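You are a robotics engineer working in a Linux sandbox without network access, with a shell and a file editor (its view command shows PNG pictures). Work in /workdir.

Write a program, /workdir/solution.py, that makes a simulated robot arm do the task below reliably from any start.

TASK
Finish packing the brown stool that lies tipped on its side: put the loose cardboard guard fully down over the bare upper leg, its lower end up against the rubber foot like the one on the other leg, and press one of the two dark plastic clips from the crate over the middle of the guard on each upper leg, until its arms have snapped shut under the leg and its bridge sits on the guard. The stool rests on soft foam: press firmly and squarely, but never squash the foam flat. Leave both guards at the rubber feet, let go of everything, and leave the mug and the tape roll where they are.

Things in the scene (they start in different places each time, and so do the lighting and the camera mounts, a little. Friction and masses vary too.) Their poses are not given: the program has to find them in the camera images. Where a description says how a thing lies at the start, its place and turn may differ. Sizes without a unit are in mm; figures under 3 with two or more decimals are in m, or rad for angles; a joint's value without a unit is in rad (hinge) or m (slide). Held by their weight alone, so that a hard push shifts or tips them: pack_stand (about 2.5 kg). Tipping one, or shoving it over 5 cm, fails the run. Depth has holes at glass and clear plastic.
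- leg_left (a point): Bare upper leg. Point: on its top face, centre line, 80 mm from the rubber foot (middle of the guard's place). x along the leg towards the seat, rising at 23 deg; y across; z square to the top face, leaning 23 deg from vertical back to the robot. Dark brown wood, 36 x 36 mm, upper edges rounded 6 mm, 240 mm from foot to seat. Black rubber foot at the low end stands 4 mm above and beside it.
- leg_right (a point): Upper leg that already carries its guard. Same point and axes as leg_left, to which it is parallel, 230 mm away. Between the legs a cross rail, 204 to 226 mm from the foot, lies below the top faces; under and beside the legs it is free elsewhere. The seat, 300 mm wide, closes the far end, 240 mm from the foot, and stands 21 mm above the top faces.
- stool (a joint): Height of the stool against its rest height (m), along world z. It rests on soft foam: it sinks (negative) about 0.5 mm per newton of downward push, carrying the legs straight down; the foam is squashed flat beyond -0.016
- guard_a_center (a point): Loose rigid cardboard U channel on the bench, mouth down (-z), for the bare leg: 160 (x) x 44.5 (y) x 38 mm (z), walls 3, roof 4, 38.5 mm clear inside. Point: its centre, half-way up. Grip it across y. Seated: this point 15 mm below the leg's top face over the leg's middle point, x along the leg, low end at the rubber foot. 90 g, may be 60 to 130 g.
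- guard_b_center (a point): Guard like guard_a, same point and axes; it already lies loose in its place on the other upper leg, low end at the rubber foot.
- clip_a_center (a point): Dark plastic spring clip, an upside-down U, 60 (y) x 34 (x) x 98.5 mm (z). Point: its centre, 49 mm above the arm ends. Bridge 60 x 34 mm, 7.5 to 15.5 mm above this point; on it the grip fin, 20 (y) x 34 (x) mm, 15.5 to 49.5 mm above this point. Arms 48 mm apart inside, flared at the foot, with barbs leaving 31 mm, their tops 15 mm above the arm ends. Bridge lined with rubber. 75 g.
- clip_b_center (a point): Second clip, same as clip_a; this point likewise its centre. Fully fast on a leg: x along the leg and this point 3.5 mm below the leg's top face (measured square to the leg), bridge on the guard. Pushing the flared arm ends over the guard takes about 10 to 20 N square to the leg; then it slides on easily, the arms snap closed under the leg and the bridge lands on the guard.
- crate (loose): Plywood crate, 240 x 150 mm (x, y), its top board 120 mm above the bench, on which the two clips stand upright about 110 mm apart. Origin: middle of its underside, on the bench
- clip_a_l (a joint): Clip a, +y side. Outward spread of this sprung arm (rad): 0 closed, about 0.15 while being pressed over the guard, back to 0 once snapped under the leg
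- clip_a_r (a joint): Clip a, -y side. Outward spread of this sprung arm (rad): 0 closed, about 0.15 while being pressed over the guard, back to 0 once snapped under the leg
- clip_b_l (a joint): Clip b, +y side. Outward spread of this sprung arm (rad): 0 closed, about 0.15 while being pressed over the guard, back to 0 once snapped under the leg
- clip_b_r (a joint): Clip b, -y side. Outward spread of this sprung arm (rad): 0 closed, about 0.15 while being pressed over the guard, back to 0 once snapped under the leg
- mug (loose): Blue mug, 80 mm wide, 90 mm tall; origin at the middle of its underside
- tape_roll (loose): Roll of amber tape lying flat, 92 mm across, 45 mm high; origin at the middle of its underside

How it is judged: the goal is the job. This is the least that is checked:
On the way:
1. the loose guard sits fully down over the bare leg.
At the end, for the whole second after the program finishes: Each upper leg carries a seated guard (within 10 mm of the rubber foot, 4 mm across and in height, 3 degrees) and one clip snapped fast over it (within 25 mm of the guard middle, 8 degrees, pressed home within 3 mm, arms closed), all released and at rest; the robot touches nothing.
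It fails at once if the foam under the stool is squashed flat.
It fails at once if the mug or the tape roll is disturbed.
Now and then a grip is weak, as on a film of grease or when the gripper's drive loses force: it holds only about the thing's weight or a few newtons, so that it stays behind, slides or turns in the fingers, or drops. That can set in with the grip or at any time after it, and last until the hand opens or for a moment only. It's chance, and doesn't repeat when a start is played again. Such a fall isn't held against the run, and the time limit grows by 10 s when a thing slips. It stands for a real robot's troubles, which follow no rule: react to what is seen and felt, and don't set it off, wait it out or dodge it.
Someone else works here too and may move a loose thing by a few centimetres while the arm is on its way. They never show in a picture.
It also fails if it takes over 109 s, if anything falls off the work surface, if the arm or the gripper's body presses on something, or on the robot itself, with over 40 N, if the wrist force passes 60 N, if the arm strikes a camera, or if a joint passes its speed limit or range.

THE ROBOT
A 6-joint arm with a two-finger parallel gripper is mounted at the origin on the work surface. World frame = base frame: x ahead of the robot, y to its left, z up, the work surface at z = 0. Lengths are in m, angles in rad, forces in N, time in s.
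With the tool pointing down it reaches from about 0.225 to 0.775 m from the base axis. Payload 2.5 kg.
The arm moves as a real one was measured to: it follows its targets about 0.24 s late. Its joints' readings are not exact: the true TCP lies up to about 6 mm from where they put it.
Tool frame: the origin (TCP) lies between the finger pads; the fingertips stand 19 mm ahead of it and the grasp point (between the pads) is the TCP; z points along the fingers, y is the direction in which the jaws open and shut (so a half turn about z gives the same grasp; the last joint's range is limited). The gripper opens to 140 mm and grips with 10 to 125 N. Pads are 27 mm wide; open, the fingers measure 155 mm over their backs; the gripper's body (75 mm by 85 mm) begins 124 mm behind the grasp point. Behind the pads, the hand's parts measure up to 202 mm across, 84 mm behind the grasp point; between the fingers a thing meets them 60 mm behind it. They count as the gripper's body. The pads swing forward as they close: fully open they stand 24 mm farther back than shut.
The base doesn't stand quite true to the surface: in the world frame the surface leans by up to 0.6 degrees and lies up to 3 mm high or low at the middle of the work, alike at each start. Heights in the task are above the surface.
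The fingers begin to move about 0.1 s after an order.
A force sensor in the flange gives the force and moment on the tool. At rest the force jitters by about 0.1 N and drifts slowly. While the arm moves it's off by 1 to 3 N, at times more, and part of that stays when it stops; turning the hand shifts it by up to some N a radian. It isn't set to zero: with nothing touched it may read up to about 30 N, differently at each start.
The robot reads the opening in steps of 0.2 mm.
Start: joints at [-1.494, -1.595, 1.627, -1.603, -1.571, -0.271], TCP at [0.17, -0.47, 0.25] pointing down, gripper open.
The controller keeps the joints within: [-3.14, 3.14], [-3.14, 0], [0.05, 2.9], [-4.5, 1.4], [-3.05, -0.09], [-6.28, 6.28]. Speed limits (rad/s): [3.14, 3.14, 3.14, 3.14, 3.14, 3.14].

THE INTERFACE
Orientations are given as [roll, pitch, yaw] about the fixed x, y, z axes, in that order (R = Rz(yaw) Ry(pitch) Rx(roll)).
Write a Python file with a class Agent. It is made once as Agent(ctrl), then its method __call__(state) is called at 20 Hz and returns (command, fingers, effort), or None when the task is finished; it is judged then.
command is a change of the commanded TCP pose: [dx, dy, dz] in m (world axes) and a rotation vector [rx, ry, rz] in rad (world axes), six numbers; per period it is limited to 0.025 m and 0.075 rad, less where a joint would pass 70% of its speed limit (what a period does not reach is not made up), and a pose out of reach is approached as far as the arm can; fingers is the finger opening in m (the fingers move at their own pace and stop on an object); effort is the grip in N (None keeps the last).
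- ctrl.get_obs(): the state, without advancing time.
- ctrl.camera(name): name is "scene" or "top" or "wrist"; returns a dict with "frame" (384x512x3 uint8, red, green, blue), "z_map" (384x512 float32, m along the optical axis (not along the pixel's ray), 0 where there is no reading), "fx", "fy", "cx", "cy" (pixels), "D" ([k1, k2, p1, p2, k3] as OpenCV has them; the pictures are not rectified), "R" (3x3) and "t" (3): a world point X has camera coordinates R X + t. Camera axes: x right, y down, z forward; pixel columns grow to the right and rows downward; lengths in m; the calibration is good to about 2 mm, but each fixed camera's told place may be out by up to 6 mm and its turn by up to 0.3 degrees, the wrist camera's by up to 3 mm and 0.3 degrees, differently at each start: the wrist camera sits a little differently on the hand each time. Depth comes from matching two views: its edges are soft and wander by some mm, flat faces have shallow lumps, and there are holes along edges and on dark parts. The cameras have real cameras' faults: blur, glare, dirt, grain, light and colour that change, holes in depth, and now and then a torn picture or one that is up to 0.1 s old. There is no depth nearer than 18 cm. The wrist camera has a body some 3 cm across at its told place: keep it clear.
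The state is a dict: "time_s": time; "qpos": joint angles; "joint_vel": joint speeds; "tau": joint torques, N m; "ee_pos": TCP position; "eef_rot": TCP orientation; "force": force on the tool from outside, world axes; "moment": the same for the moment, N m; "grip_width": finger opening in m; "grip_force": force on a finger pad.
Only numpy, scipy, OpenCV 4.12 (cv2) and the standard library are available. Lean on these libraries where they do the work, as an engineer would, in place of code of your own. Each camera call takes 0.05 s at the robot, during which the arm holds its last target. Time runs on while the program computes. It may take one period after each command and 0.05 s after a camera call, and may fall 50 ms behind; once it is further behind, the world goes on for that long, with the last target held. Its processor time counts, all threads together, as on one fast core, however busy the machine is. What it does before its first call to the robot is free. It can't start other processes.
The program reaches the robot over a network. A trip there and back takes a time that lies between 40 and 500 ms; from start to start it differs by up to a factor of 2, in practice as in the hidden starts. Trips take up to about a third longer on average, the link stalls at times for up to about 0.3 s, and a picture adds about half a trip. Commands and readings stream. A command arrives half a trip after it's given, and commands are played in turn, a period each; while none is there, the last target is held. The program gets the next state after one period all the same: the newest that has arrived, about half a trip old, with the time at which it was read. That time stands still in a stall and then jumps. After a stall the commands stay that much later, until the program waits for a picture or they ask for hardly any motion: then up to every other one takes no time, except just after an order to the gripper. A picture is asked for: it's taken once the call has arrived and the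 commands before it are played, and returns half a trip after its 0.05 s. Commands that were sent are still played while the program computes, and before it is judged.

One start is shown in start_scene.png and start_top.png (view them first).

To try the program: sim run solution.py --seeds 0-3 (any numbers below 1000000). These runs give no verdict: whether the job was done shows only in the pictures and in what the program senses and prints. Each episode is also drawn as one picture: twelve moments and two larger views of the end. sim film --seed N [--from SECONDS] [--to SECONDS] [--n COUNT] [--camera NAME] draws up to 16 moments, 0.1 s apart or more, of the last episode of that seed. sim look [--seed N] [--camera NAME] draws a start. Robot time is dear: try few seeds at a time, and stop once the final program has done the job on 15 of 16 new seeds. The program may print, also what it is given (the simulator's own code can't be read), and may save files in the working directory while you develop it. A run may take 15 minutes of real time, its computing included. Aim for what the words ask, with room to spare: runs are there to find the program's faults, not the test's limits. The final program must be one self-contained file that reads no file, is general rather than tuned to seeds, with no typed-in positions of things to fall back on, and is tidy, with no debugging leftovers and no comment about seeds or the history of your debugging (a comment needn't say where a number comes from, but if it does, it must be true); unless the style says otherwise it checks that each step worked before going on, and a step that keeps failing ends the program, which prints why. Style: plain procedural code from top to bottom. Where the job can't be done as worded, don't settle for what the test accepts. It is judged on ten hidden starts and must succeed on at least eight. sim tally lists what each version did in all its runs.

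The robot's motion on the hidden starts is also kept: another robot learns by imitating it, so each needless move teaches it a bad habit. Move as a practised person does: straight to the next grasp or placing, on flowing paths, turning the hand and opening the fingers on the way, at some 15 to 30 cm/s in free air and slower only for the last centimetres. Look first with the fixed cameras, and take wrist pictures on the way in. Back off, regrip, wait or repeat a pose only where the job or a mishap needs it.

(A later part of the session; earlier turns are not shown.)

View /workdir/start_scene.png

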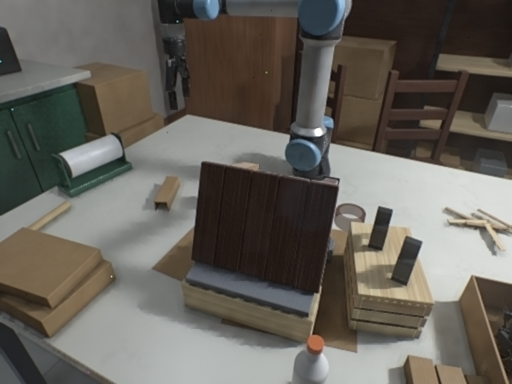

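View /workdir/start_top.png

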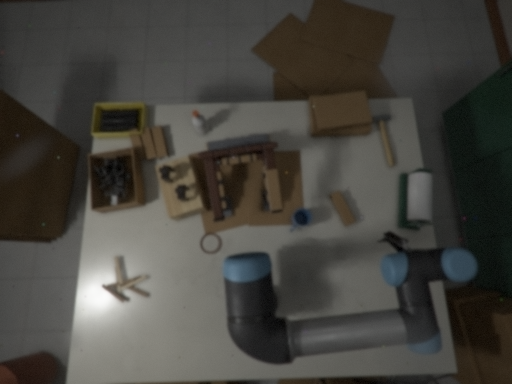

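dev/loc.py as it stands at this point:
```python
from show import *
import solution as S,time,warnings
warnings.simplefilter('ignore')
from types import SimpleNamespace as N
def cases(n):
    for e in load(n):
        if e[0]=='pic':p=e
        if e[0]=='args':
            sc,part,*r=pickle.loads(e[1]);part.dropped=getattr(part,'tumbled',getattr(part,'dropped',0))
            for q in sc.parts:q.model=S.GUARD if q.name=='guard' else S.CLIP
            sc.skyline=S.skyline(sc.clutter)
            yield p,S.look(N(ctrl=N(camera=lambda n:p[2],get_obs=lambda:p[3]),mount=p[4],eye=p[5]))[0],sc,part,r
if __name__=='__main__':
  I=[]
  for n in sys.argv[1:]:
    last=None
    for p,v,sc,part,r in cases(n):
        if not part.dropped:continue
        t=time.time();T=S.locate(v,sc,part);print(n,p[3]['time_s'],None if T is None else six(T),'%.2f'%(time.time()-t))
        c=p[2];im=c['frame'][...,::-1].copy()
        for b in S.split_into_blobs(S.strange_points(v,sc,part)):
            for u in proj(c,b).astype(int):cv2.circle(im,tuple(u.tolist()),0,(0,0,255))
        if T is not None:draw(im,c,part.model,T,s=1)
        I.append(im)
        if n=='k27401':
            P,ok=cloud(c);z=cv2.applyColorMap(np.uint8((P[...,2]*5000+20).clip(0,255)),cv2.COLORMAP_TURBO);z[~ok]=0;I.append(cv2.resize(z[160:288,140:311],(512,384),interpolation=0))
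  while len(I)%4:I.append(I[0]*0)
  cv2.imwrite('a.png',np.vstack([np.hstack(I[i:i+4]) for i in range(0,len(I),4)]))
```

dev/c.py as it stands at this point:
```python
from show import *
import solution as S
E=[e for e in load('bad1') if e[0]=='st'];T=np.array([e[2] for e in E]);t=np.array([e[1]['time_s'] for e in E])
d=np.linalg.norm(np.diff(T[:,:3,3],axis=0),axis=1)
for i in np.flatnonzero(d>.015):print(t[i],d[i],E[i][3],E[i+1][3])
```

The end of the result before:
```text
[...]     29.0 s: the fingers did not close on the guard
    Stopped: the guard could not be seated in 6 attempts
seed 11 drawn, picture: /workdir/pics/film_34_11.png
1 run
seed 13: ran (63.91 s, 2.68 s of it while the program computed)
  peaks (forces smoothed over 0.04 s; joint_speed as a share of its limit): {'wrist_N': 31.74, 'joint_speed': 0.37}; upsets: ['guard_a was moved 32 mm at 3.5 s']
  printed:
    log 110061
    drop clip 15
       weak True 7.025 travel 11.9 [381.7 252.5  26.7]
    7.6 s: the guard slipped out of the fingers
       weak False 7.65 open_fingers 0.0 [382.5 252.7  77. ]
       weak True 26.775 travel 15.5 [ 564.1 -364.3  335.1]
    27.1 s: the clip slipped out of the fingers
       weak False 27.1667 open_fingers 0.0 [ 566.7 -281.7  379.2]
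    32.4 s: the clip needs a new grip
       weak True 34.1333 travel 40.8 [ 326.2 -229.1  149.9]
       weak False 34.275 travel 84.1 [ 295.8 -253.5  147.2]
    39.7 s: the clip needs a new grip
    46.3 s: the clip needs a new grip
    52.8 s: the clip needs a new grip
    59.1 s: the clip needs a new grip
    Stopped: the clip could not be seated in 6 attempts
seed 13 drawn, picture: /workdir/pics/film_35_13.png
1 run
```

```bash
cd /workdir/dev; cp log/27401 log/m27401; cp log/110061 log/m110061; python3 show.py 110061 sp 27 47 | cut -c1-150; python3 show.py 110061 a 32 36.5 | cut -c1-130; cp a.png b.png; cat > c.py <<'E'
from loc import *
for p,v,sc,part,r in list(cases('k27401'))[1:2]+list(cases('m27401'))[1:3]:
    st=S.strange_points(v,sc,part)
    for b in S.split_into_blobs(st)+S.split_into_blobs(st,.045):
        c=S.around(v,b.mean(0),.14);print(len(b),b.mean(0))
        if np.linalg.norm(b.mean(0)[:2]-part.pose[:2,3])>.08:continue
        for g in S.guesses_for_blob(c,S.GUARD,b)[:3]:
            T=S.fit(c,S.GUARD,g,count=300);print('   ',six(T),S.support(c,S.GUARD,T),np.mean(S.gaps(S.GUARD,T,b)<.005).round(2))
E
python3 c.py
```

View /workdir/dev/b.png

```text
28.18 locate (([ 540.3, -64.6,  25.8, -175.6, -78.6, -157. ]), ([ 564.4, -364.3, 299.1,  -0.3,  -0.3,  39. ])) cpu 0.36
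28.18 is_seated (np.False_, ([-141.1, -264.7, -159.1,  52.7, -75.3, -22.8])) cpu 0.00
30.76 locate (([ 541. , -62.3,  27.6, -169.2, -77.4, -163.1]), ([ 540.3, -64.6,  25.8, -175.6, -78.6, -157. ])) cpu 0.06
32.39 pick -> False
36.57 locate (([ 248.9, -300.1,  16.9,  0.9, -90. ,  0. ]), ([ 250.1, -300.3,  23.6, -106.7, -90. , 106.7])) cpu 0.07
36.57 is_seated (np.False_, ([-397.7, -518.6, -58.2,  5.8, -66.2,  -1.3])) cpu 0.00
38.02 locate (([ 248.6, -300.5,  17.4,  1.2, -90. ,  0. ]), ([ 248.9, -300.1,  16.9,  0.9, -90. ,  0. ])) cpu 0.06
39.67 pick -> False
43.31 locate (([ 251.9, -300.9,  17.2,  -1. , -90. ,  0. ]), ([ 250. , -300.2,  18.6, -106. , -90. , 106. ])) cpu 0.07
43.31 is_seated (np.False_, ([-394.8, -519.2, -59.1,  3.9, -66.2,  -1.3])) cpu 0.00
44.71 locate (([ 251.3, -300.9,  17.3,  -0.3, -90. ,  0. ]), ([ 251.9, -300.9,  17.2,  -1. , -90. ,  0. ])) cpu 0.05
46.33 pick -> False
   32.08 close_fingers [ -69.9 -156.3 -145.9] [ -70.  -156.7 -144.6] [-0.   0.  -0.6] Fz -0.6 w 86.0 g 0
   32.19 close_fingers [ -69.9 -156.3 -145.9] [ -70.  -156.5 -145.4] [ 0.1  0.3 -0.4] Fz -0.4 w 83.6 g 0
   32.29 close_fingers [ -69.9 -156.3 -145.9] [ -70.  -156.4 -145.7] [-0.4  2.5  1.6] Fz 1.3 w 59.5 g 4
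   32.39 travel [ -69.7 -156.5 -144.9] [ -69.3 -156.5 -145.5] [2.4 1.2 5.4] Fz 5.9 w 55.6 g 80
   32.48 travel [ -67.8 -157.4 -136.3] [ -69.2 -156.5 -145.6] [2.5 0.6 5.6] Fz 6.1 w 55.6 g 80
   32.59 travel [ -63.9 -159.3 -119.1] [ -69.2 -156.5 -145.6] [2.4 0.9 5.9] Fz 6.4 w 55.6 g 80
   32.68 travel [ -56.9 -161.3  -94.2] [ -69.4 -156.5 -145.2] [0.7 1.  1. ] Fz 1.2 w 55.6 g 80
   32.77 travel [ -46.9 -162.3  -68.3] [ -69.5 -156.6 -143.1] [-1.  -0.1 -2.5] Fz -2.7 w 55.6 g 80
   32.89 travel [ -49.5 -173.2  -45. ] [ -67.1 -157.9 -132.5] [-0.4  0.4 -2.4] Fz -2.3 w 55.6 g 80
   32.98 travel [ -64.7 -191.4  -30.6] [ -63.  -159.5 -118.3] [-1.5 -0.1 -3.3] Fz -3.6 w 55.6 g 80
   33.09 travel [ -82.  -210.1  -19.5] [ -55.6 -161.7  -96.1] [ 0.2  1.9 -1.7] Fz -1.5 w 55.6 g 80
   33.17 travel [-100.2 -228.9  -10.2] [ -51.7 -165.8  -77.3] [ 0.5  3.  -1.7] Fz -1.4 w 55.6 g 80
   33.27 travel [-118.8 -247.7   -1.8] [ -53.8 -174.9  -58.3] [-0.   1.5 -0.8] Fz -0.7 w 55.6 g 80
   33.39 travel [-137.6 -266.5    6.3] [ -66.1 -193.   -37.5] [-0.   0.4 -1.4] Fz -1.3 w 55.6 g 80
   33.49 travel [-156.4 -285.3   14.4] [ -80.6 -210.   -24.6] [-1.1  0.6 -1.7] Fz -2.0 w 55.6 g 80
   33.59 travel [-175.2 -304.1   22.5] [ -97.3 -228.   -14. ] [-0.3  1.  -0.2] Fz -0.3 w 55.6 g 80
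   33.69 travel [-193.9 -322.9   30.6] [-115.2 -246.5   -4.7] [-1.   2.5 -2.2] Fz -2.5 w 55.6 g 80
   33.78 travel [-212.9 -341.6   38.2] [-132.  -263.5    3.3] [-1.   1.6  0. ] Fz -0.4 w 55.6 g 80
   33.89 travel [-232.5 -360.4   44.4] [-152.1 -283.8   12.3] [ 0.4  1.4 -1. ] Fz -0.8 w 55.6 g 80
   33.99 travel [-252.9 -378.8   48. ] [-170.7 -302.5   20.4] [ 0.1  1.3 -1.3] Fz -1.2 w 55.6 g 80
   34.09 travel [-274.4 -396.1   46.1] [-189.5 -321.1   28.3] [ 0.1  1.5 -0.5] Fz -0.4 w 55.6 g 80
   34.17 travel [-292.8 -405.2   29.5] [-205.4 -336.7   34.3] [ 1.2  2.  -0.4] Fz 0.1 w 59.3 g 11
   34.27 travel [-301.7 -405.     9.2] [-224.8 -355.3   40.3] [-0.7  1.3  0.7] Fz 0.3 w 55.0 g 84
   34.39 travel [-307.1 -404.9   -2.9] [-248.5 -376.2   43.4] [-1.1  1.2  2.1] Fz 1.4 w 55.0 g 84
   34.48 travel [-308.9 -404.9   -7. ] [-266.6 -389.8   39.1] [-0.4 -0.1  1.8] Fz 1.4 w 55.0 g 84
   34.59 move [-310.6 -404.8  -10.9] [-284.1 -398.9   26.2] [-1.3  0.8 -0. ] Fz -0.5 w 55.0 g 84
   34.68 move [-315.3 -404.7  -21.5] [-294.6 -402.3   14.1] [-2.2  2.3 -0.6] Fz -1.5 w 55.0 g 84
   34.78 move [-319.1 -404.6  -30.2] [-301.9 -403.8    3.8] [-2.1  2.2 -0.2] Fz -1.1 w 55.0 g 84
   34.89 move [-321.4 -404.6  -35.4] [-306.6 -404.6   -3.9] [-0.8  2.3  0.1] Fz -0.2 w 55.0 g 84
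   34.99 move [-322.2 -404.6  -37.2] [-310.5 -404.9  -11.6] [-0.6  1.7  0.3] Fz -0.0 w 55.0 g 84
   35.08 settle [-322.2 -404.6  -37.2] [-314.1 -404.9  -19.3] [-0.7  1.7 -0.1] Fz -0.4 w 55.0 g 84
   35.18 settle [-322.2 -404.6  -37.2] [-317.5 -404.8  -26.7] [-1.3  1.6  0. ] Fz -0.5 w 55.0 g 84
   35.29 settle [-322.2 -404.6  -37.2] [-320.  -404.6  -32.2] [-1.1  1.8 -0. ] Fz -0.5 w 55.0 g 84
   35.38 settle [-322.2 -404.6  -37.2] [-321.1 -404.6  -34.7] [-0.9  1.6  0.3] Fz -0.1 w 55.0 g 84
   35.49 set_down [-322.4 -404.6  -37.7] [-321.7 -404.6  -36.1] [-0.5  2.5  1.7] Fz 1.3 w 55.0 g 84
   35.58 set_down [-322.7 -404.6  -38.3] [-321.9 -404.7  -36.6] [-0.7  3.   3.2] Fz 2.6 w 55.0 g 84
   35.68 set_down [-322.9 -404.6  -38.8] [-322.  -404.7  -36.9] [-0.8  2.7  3.4] Fz 2.8 w 55.0 g 84
   35.77 set_down [-323.2 -404.6  -39.4] [-322.1 -404.8  -37.1] [-0.2  2.5  4.1] Fz 3.6 w 55.0 g 84
   35.88 set_down [-322.3 -404.8  -37.5] [-322.3 -404.8  -37.5] [-0.6  2.3  4.7] Fz 4.1 w 55.0 g 84
   35.98 open_fingers [-322.3 -404.8  -37.5] [-322.4 -404.9  -38. ] [-0.1  1.2  4.8] Fz 4.4 w 55.0 g 85
   36.09 open_fingers [-322.3 -404.8  -37.5] [-322.6 -405.   -38.5] [0.5 1.5 5.5] Fz 5.2 w 55.0 g 85
   36.18 open_fingers [-322.3 -404.8  -37.5] [-322.6 -404.9  -38.4] [2.  2.4 3.3] Fz 3.8 w 56.1 g 66
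   36.28 open_fingers [-322.3 -404.8  -37.5] [-322.6 -404.7  -38.1] [-0.5  2.4  0.3] Fz 0.1 w 78.9 g 0
80 [0.4443 0.3054 0.036 ]
    [ 433.43  314.71    5.81 -170.04  -85.34  -48.21] (np.int64(-108), np.False_) 0.08
    [445.97 315.03  15.02 101.64 -79.11 -49.95] (np.int64(-17), np.False_) 0.28
    [ 441.12  305.55  -18.41   64.98  -73.84 -104.03] (np.int64(-88), np.False_) 0.24
55 [0.457  0.3466 0.0426]
    [456.73 359.14  20.46 122.28 -76.72 -62.66] (np.int64(-9), np.False_) 0.24
    [454.36 354.14  11.01 173.92 -80.12 -81.59] (np.int64(-41), np.False_) 0.27
    [ 459.2   359.28   15.94 -172.42  -78.19  -73.97] (np.int64(-58), np.False_) 0.22
133 [0.6691 0.4464 0.0385]
138 [0.4495 0.3237 0.0455]
    [ 441.61  325.53   15.09 -163.99  -81.42  -52.6 ] (np.int64(20), np.False_) 0.12
    [450.23 316.21  17.76  24.82 -85.2  -58.7 ] (np.int64(-75), np.False_) 0.16
    [448.4  324.87  18.85 -63.3  -77.22 -63.76] (np.int64(12), np.False_) 0.16
133 [0.6691 0.4464 0.0385]
611 [0.4364 0.3011 0.0592]
    [ 405.38  321.43    7.08 -175.75  -56.73  -35.11] (np.int64(-24), np.False_) 0.23
    [420.93 315.73   9.91  97.99 -59.8  -45.98] (np.int64(-9), np.False_) 0.3
    [420.64 317.69  18.8   37.31 -39.68 -22.47] (np.int64(-379), np.False_) 0.38
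147 [0.669  0.4463 0.038 ]
58 [ 0.6789 -0.0277  0.1929]
626 [0.4371 0.2989 0.0656]
    [414.2  321.37  11.49  40.55 -45.47 -24.35] (np.int64(-253), np.False_) 0.33
    [427.39 306.34  42.41  90.93 -46.79 -41.45] (np.int64(-441), np.False_) 0.37
    [ 408.12  317.21   18.77 -104.72  -53.15  -33.55] (np.int64(-183), np.False_) 0.35
71 [ 0.6625 -0.0211  0.1673]
147 [0.669  0.4463 0.038 ]
1961 [0.4447 0.2945 0.0524]
    [445.14 293.36  30.1   90.06   6.39 139.89] (np.int64(2226), np.True_) 1.0
    [445.33 293.64  30.07 -89.16   6.39 139.89] (np.int64(2214), np.True_) 1.0
    [444.27 292.66  33.32   0.08   6.27 137.65] (np.int64(1611), np.True_) 1.0
1966 [0.4447 0.2945 0.0527]
    [445.17 293.32  30.14  90.08   6.26 139.9 ] (np.int64(2225), np.True_) 1.0
    [445.36 293.6   30.06 -89.03   6.22 139.91] (np.int64(2214), np.True_) 1.0
    [444.29 292.72  33.25   0.22   6.26 137.59] (np.int64(1631), np.True_) 1.0
```

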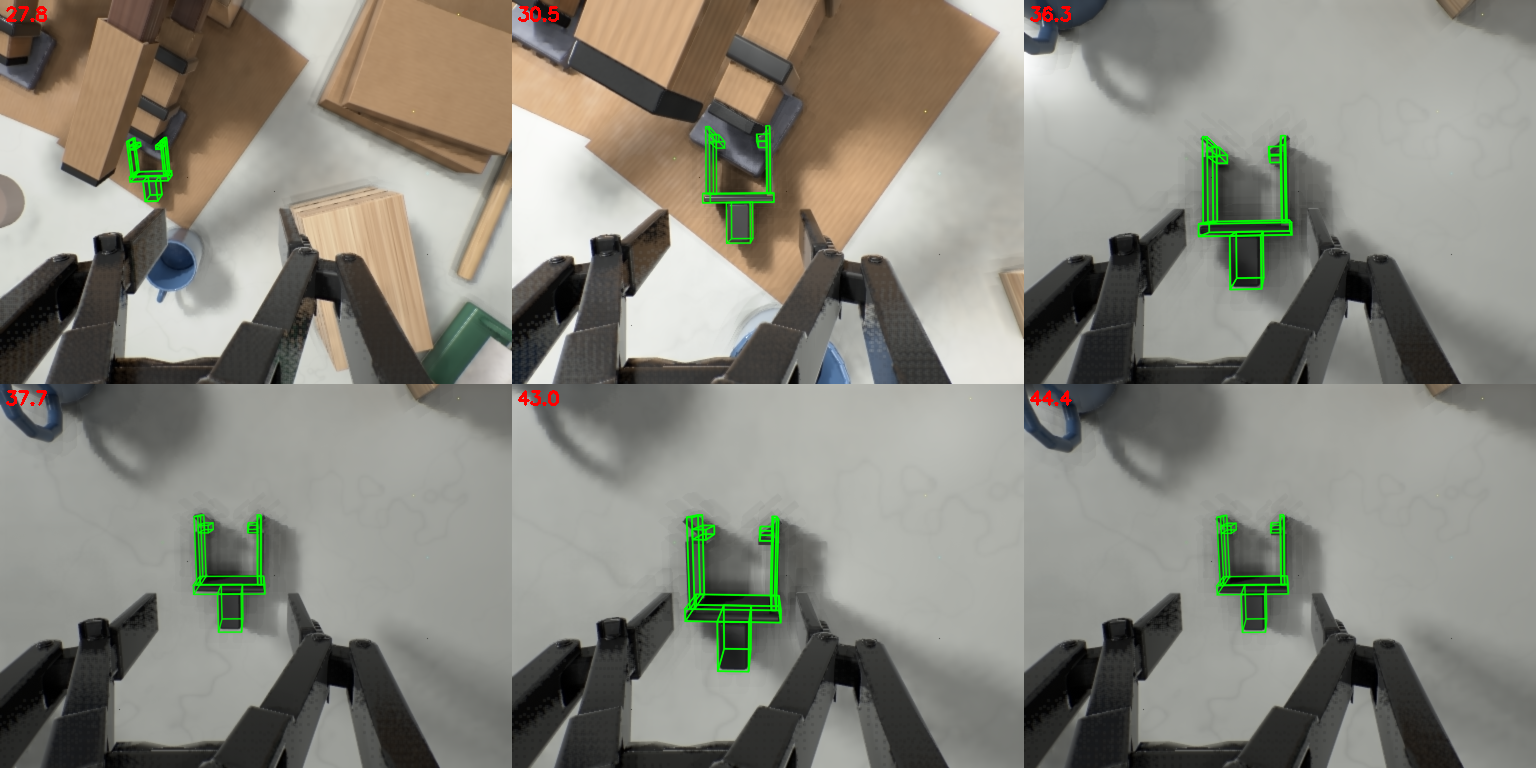

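```bash
cd /workdir/dev; python3 show.py m27401 sp 8.5 18.5 | cut -c1-150; python3 show.py m27401 a 13 13.8 | cut -c1-130;python3 show.py m27401 a 17 17.6 | cut -c1-130
```

View /workdir/dev/a.png

```text
9.32 guard_on_leg None cpu 0.00
9.32 locate (([443.7, 287.9, 33.4,  0.4,  6.5, 139.7]), ([407.1, 286.5, 185.3,  0. , -0. , 145.7])) cpu 0.57
9.32 is_seated (np.False_, ([-185.1,  56.7, -112.6,  12.1, -13.4, 148.8])) cpu 0.00
11.85 guard_on_leg None cpu 0.00
11.85 locate (([444.7, 293.3, 33.3,  0.2,  6.5, 136.9]), ([443.7, 287.9, 33.4,  0.4,  6.5, 139.7])) cpu 0.03
14.33 guard_on_leg None cpu 0.00
14.33 locate (([439. , 291.5, 25.5,  0. ,  0. , 138.9]), ([444.7, 293.3, 33.3,  0.2,  6.5, 136.9])) cpu 0.04
14.33 is_seated (np.False_, ([-193. ,  59.4, -117.9,  12.4, -19.5, 146.5])) cpu 0.00
15.73 guard_on_leg None cpu 0.00
15.73 locate (([443. , 289.9, 25.5,  0. ,  0. , 135.2]), ([439. , 291.5, 25.5,  0. ,  0. , 138.9])) cpu 0.03
18.18 guard_on_leg None cpu 0.00
18.18 locate (([442.7, 289. , 25.4,  0. ,  0. , 140.9]), ([443. , 289.9, 25.5,  0. ,  0. , 135.2])) cpu 0.04
18.18 is_seated (np.False_, ([-189.3,  57.6, -119.5,  11.8, -19.9, 148.5])) cpu 0.00
   13.08 close_fingers [444.  294.   41.3] [443.8 294.2  44.4] [-0.5  0.6 -0.5] Fz -0.5 w 70.5 g 0
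   13.11 close_fingers [444.  294.   41.3] [443.8 294.2  43.8] [-0.   0.7  0.2] Fz 0.2 w 70.5 g 0
   13.28 close_fingers [444.  294.   41.3] [444.  294.   41.9] [-0.7  0.3 -0.4] Fz -0.4 w 70.5 g 0
   13.39 close_fingers [444.  294.   41.3] [444.  294.   41.5] [-0.3  0.5 -0.7] Fz -0.7 w 46.1 g 0
   13.49 close_fingers [444.  294.   41.3] [444.  294.   41.3] [ 0.3  0.4 -1.5] Fz -1.5 w 36.5 g 39
   13.59 open_fingers [444.  294.   41.3] [444.  294.   41.2] [-0.4  0.4 -1.1] Fz -1.1 w 36.5 g 39
   13.68 open_fingers [444.  294.   41.3] [444.  294.   41.2] [-0.3  0.5 -1.5] Fz -1.5 w 36.5 g 39
   13.78 open_fingers [444.  294.   41.3] [444.  294.   41.2] [-0.   0.2 -1.3] Fz -1.3 w 36.5 g 39
   17.07 close_fingers [428.9 304.   33.5] [428.9 304.   35.6] [-1.7 -0.4  0. ] Fz 0.0 w 70.5 g 0
   17.17 close_fingers [428.9 304.   33.5] [428.8 304.   34.4] [-1.2 -1.7 -0. ] Fz -0.0 w 70.5 g 0
   17.24 close_fingers [428.9 304.   33.5] [428.9 304.   34. ] [-0.9 -0.4  0.2] Fz 0.2 w 66.4 g 0
   17.37 close_fingers [428.9 304.   33.5] [429.  304.1  33.8] [-3.1  1.2 11.1] Fz 11.1 w 36.8 g 39
   17.45 open_fingers [428.9 304.   33.5] [429.2 304.2  34. ] [-1.9 -0.6  5.5] Fz 5.5 w 36.6 g 38
   17.54 open_fingers [428.9 304.   33.5] [429.2 304.2  34. ] [-2.3 -0.5  6.2] Fz 6.2 w 36.6 g 38
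```

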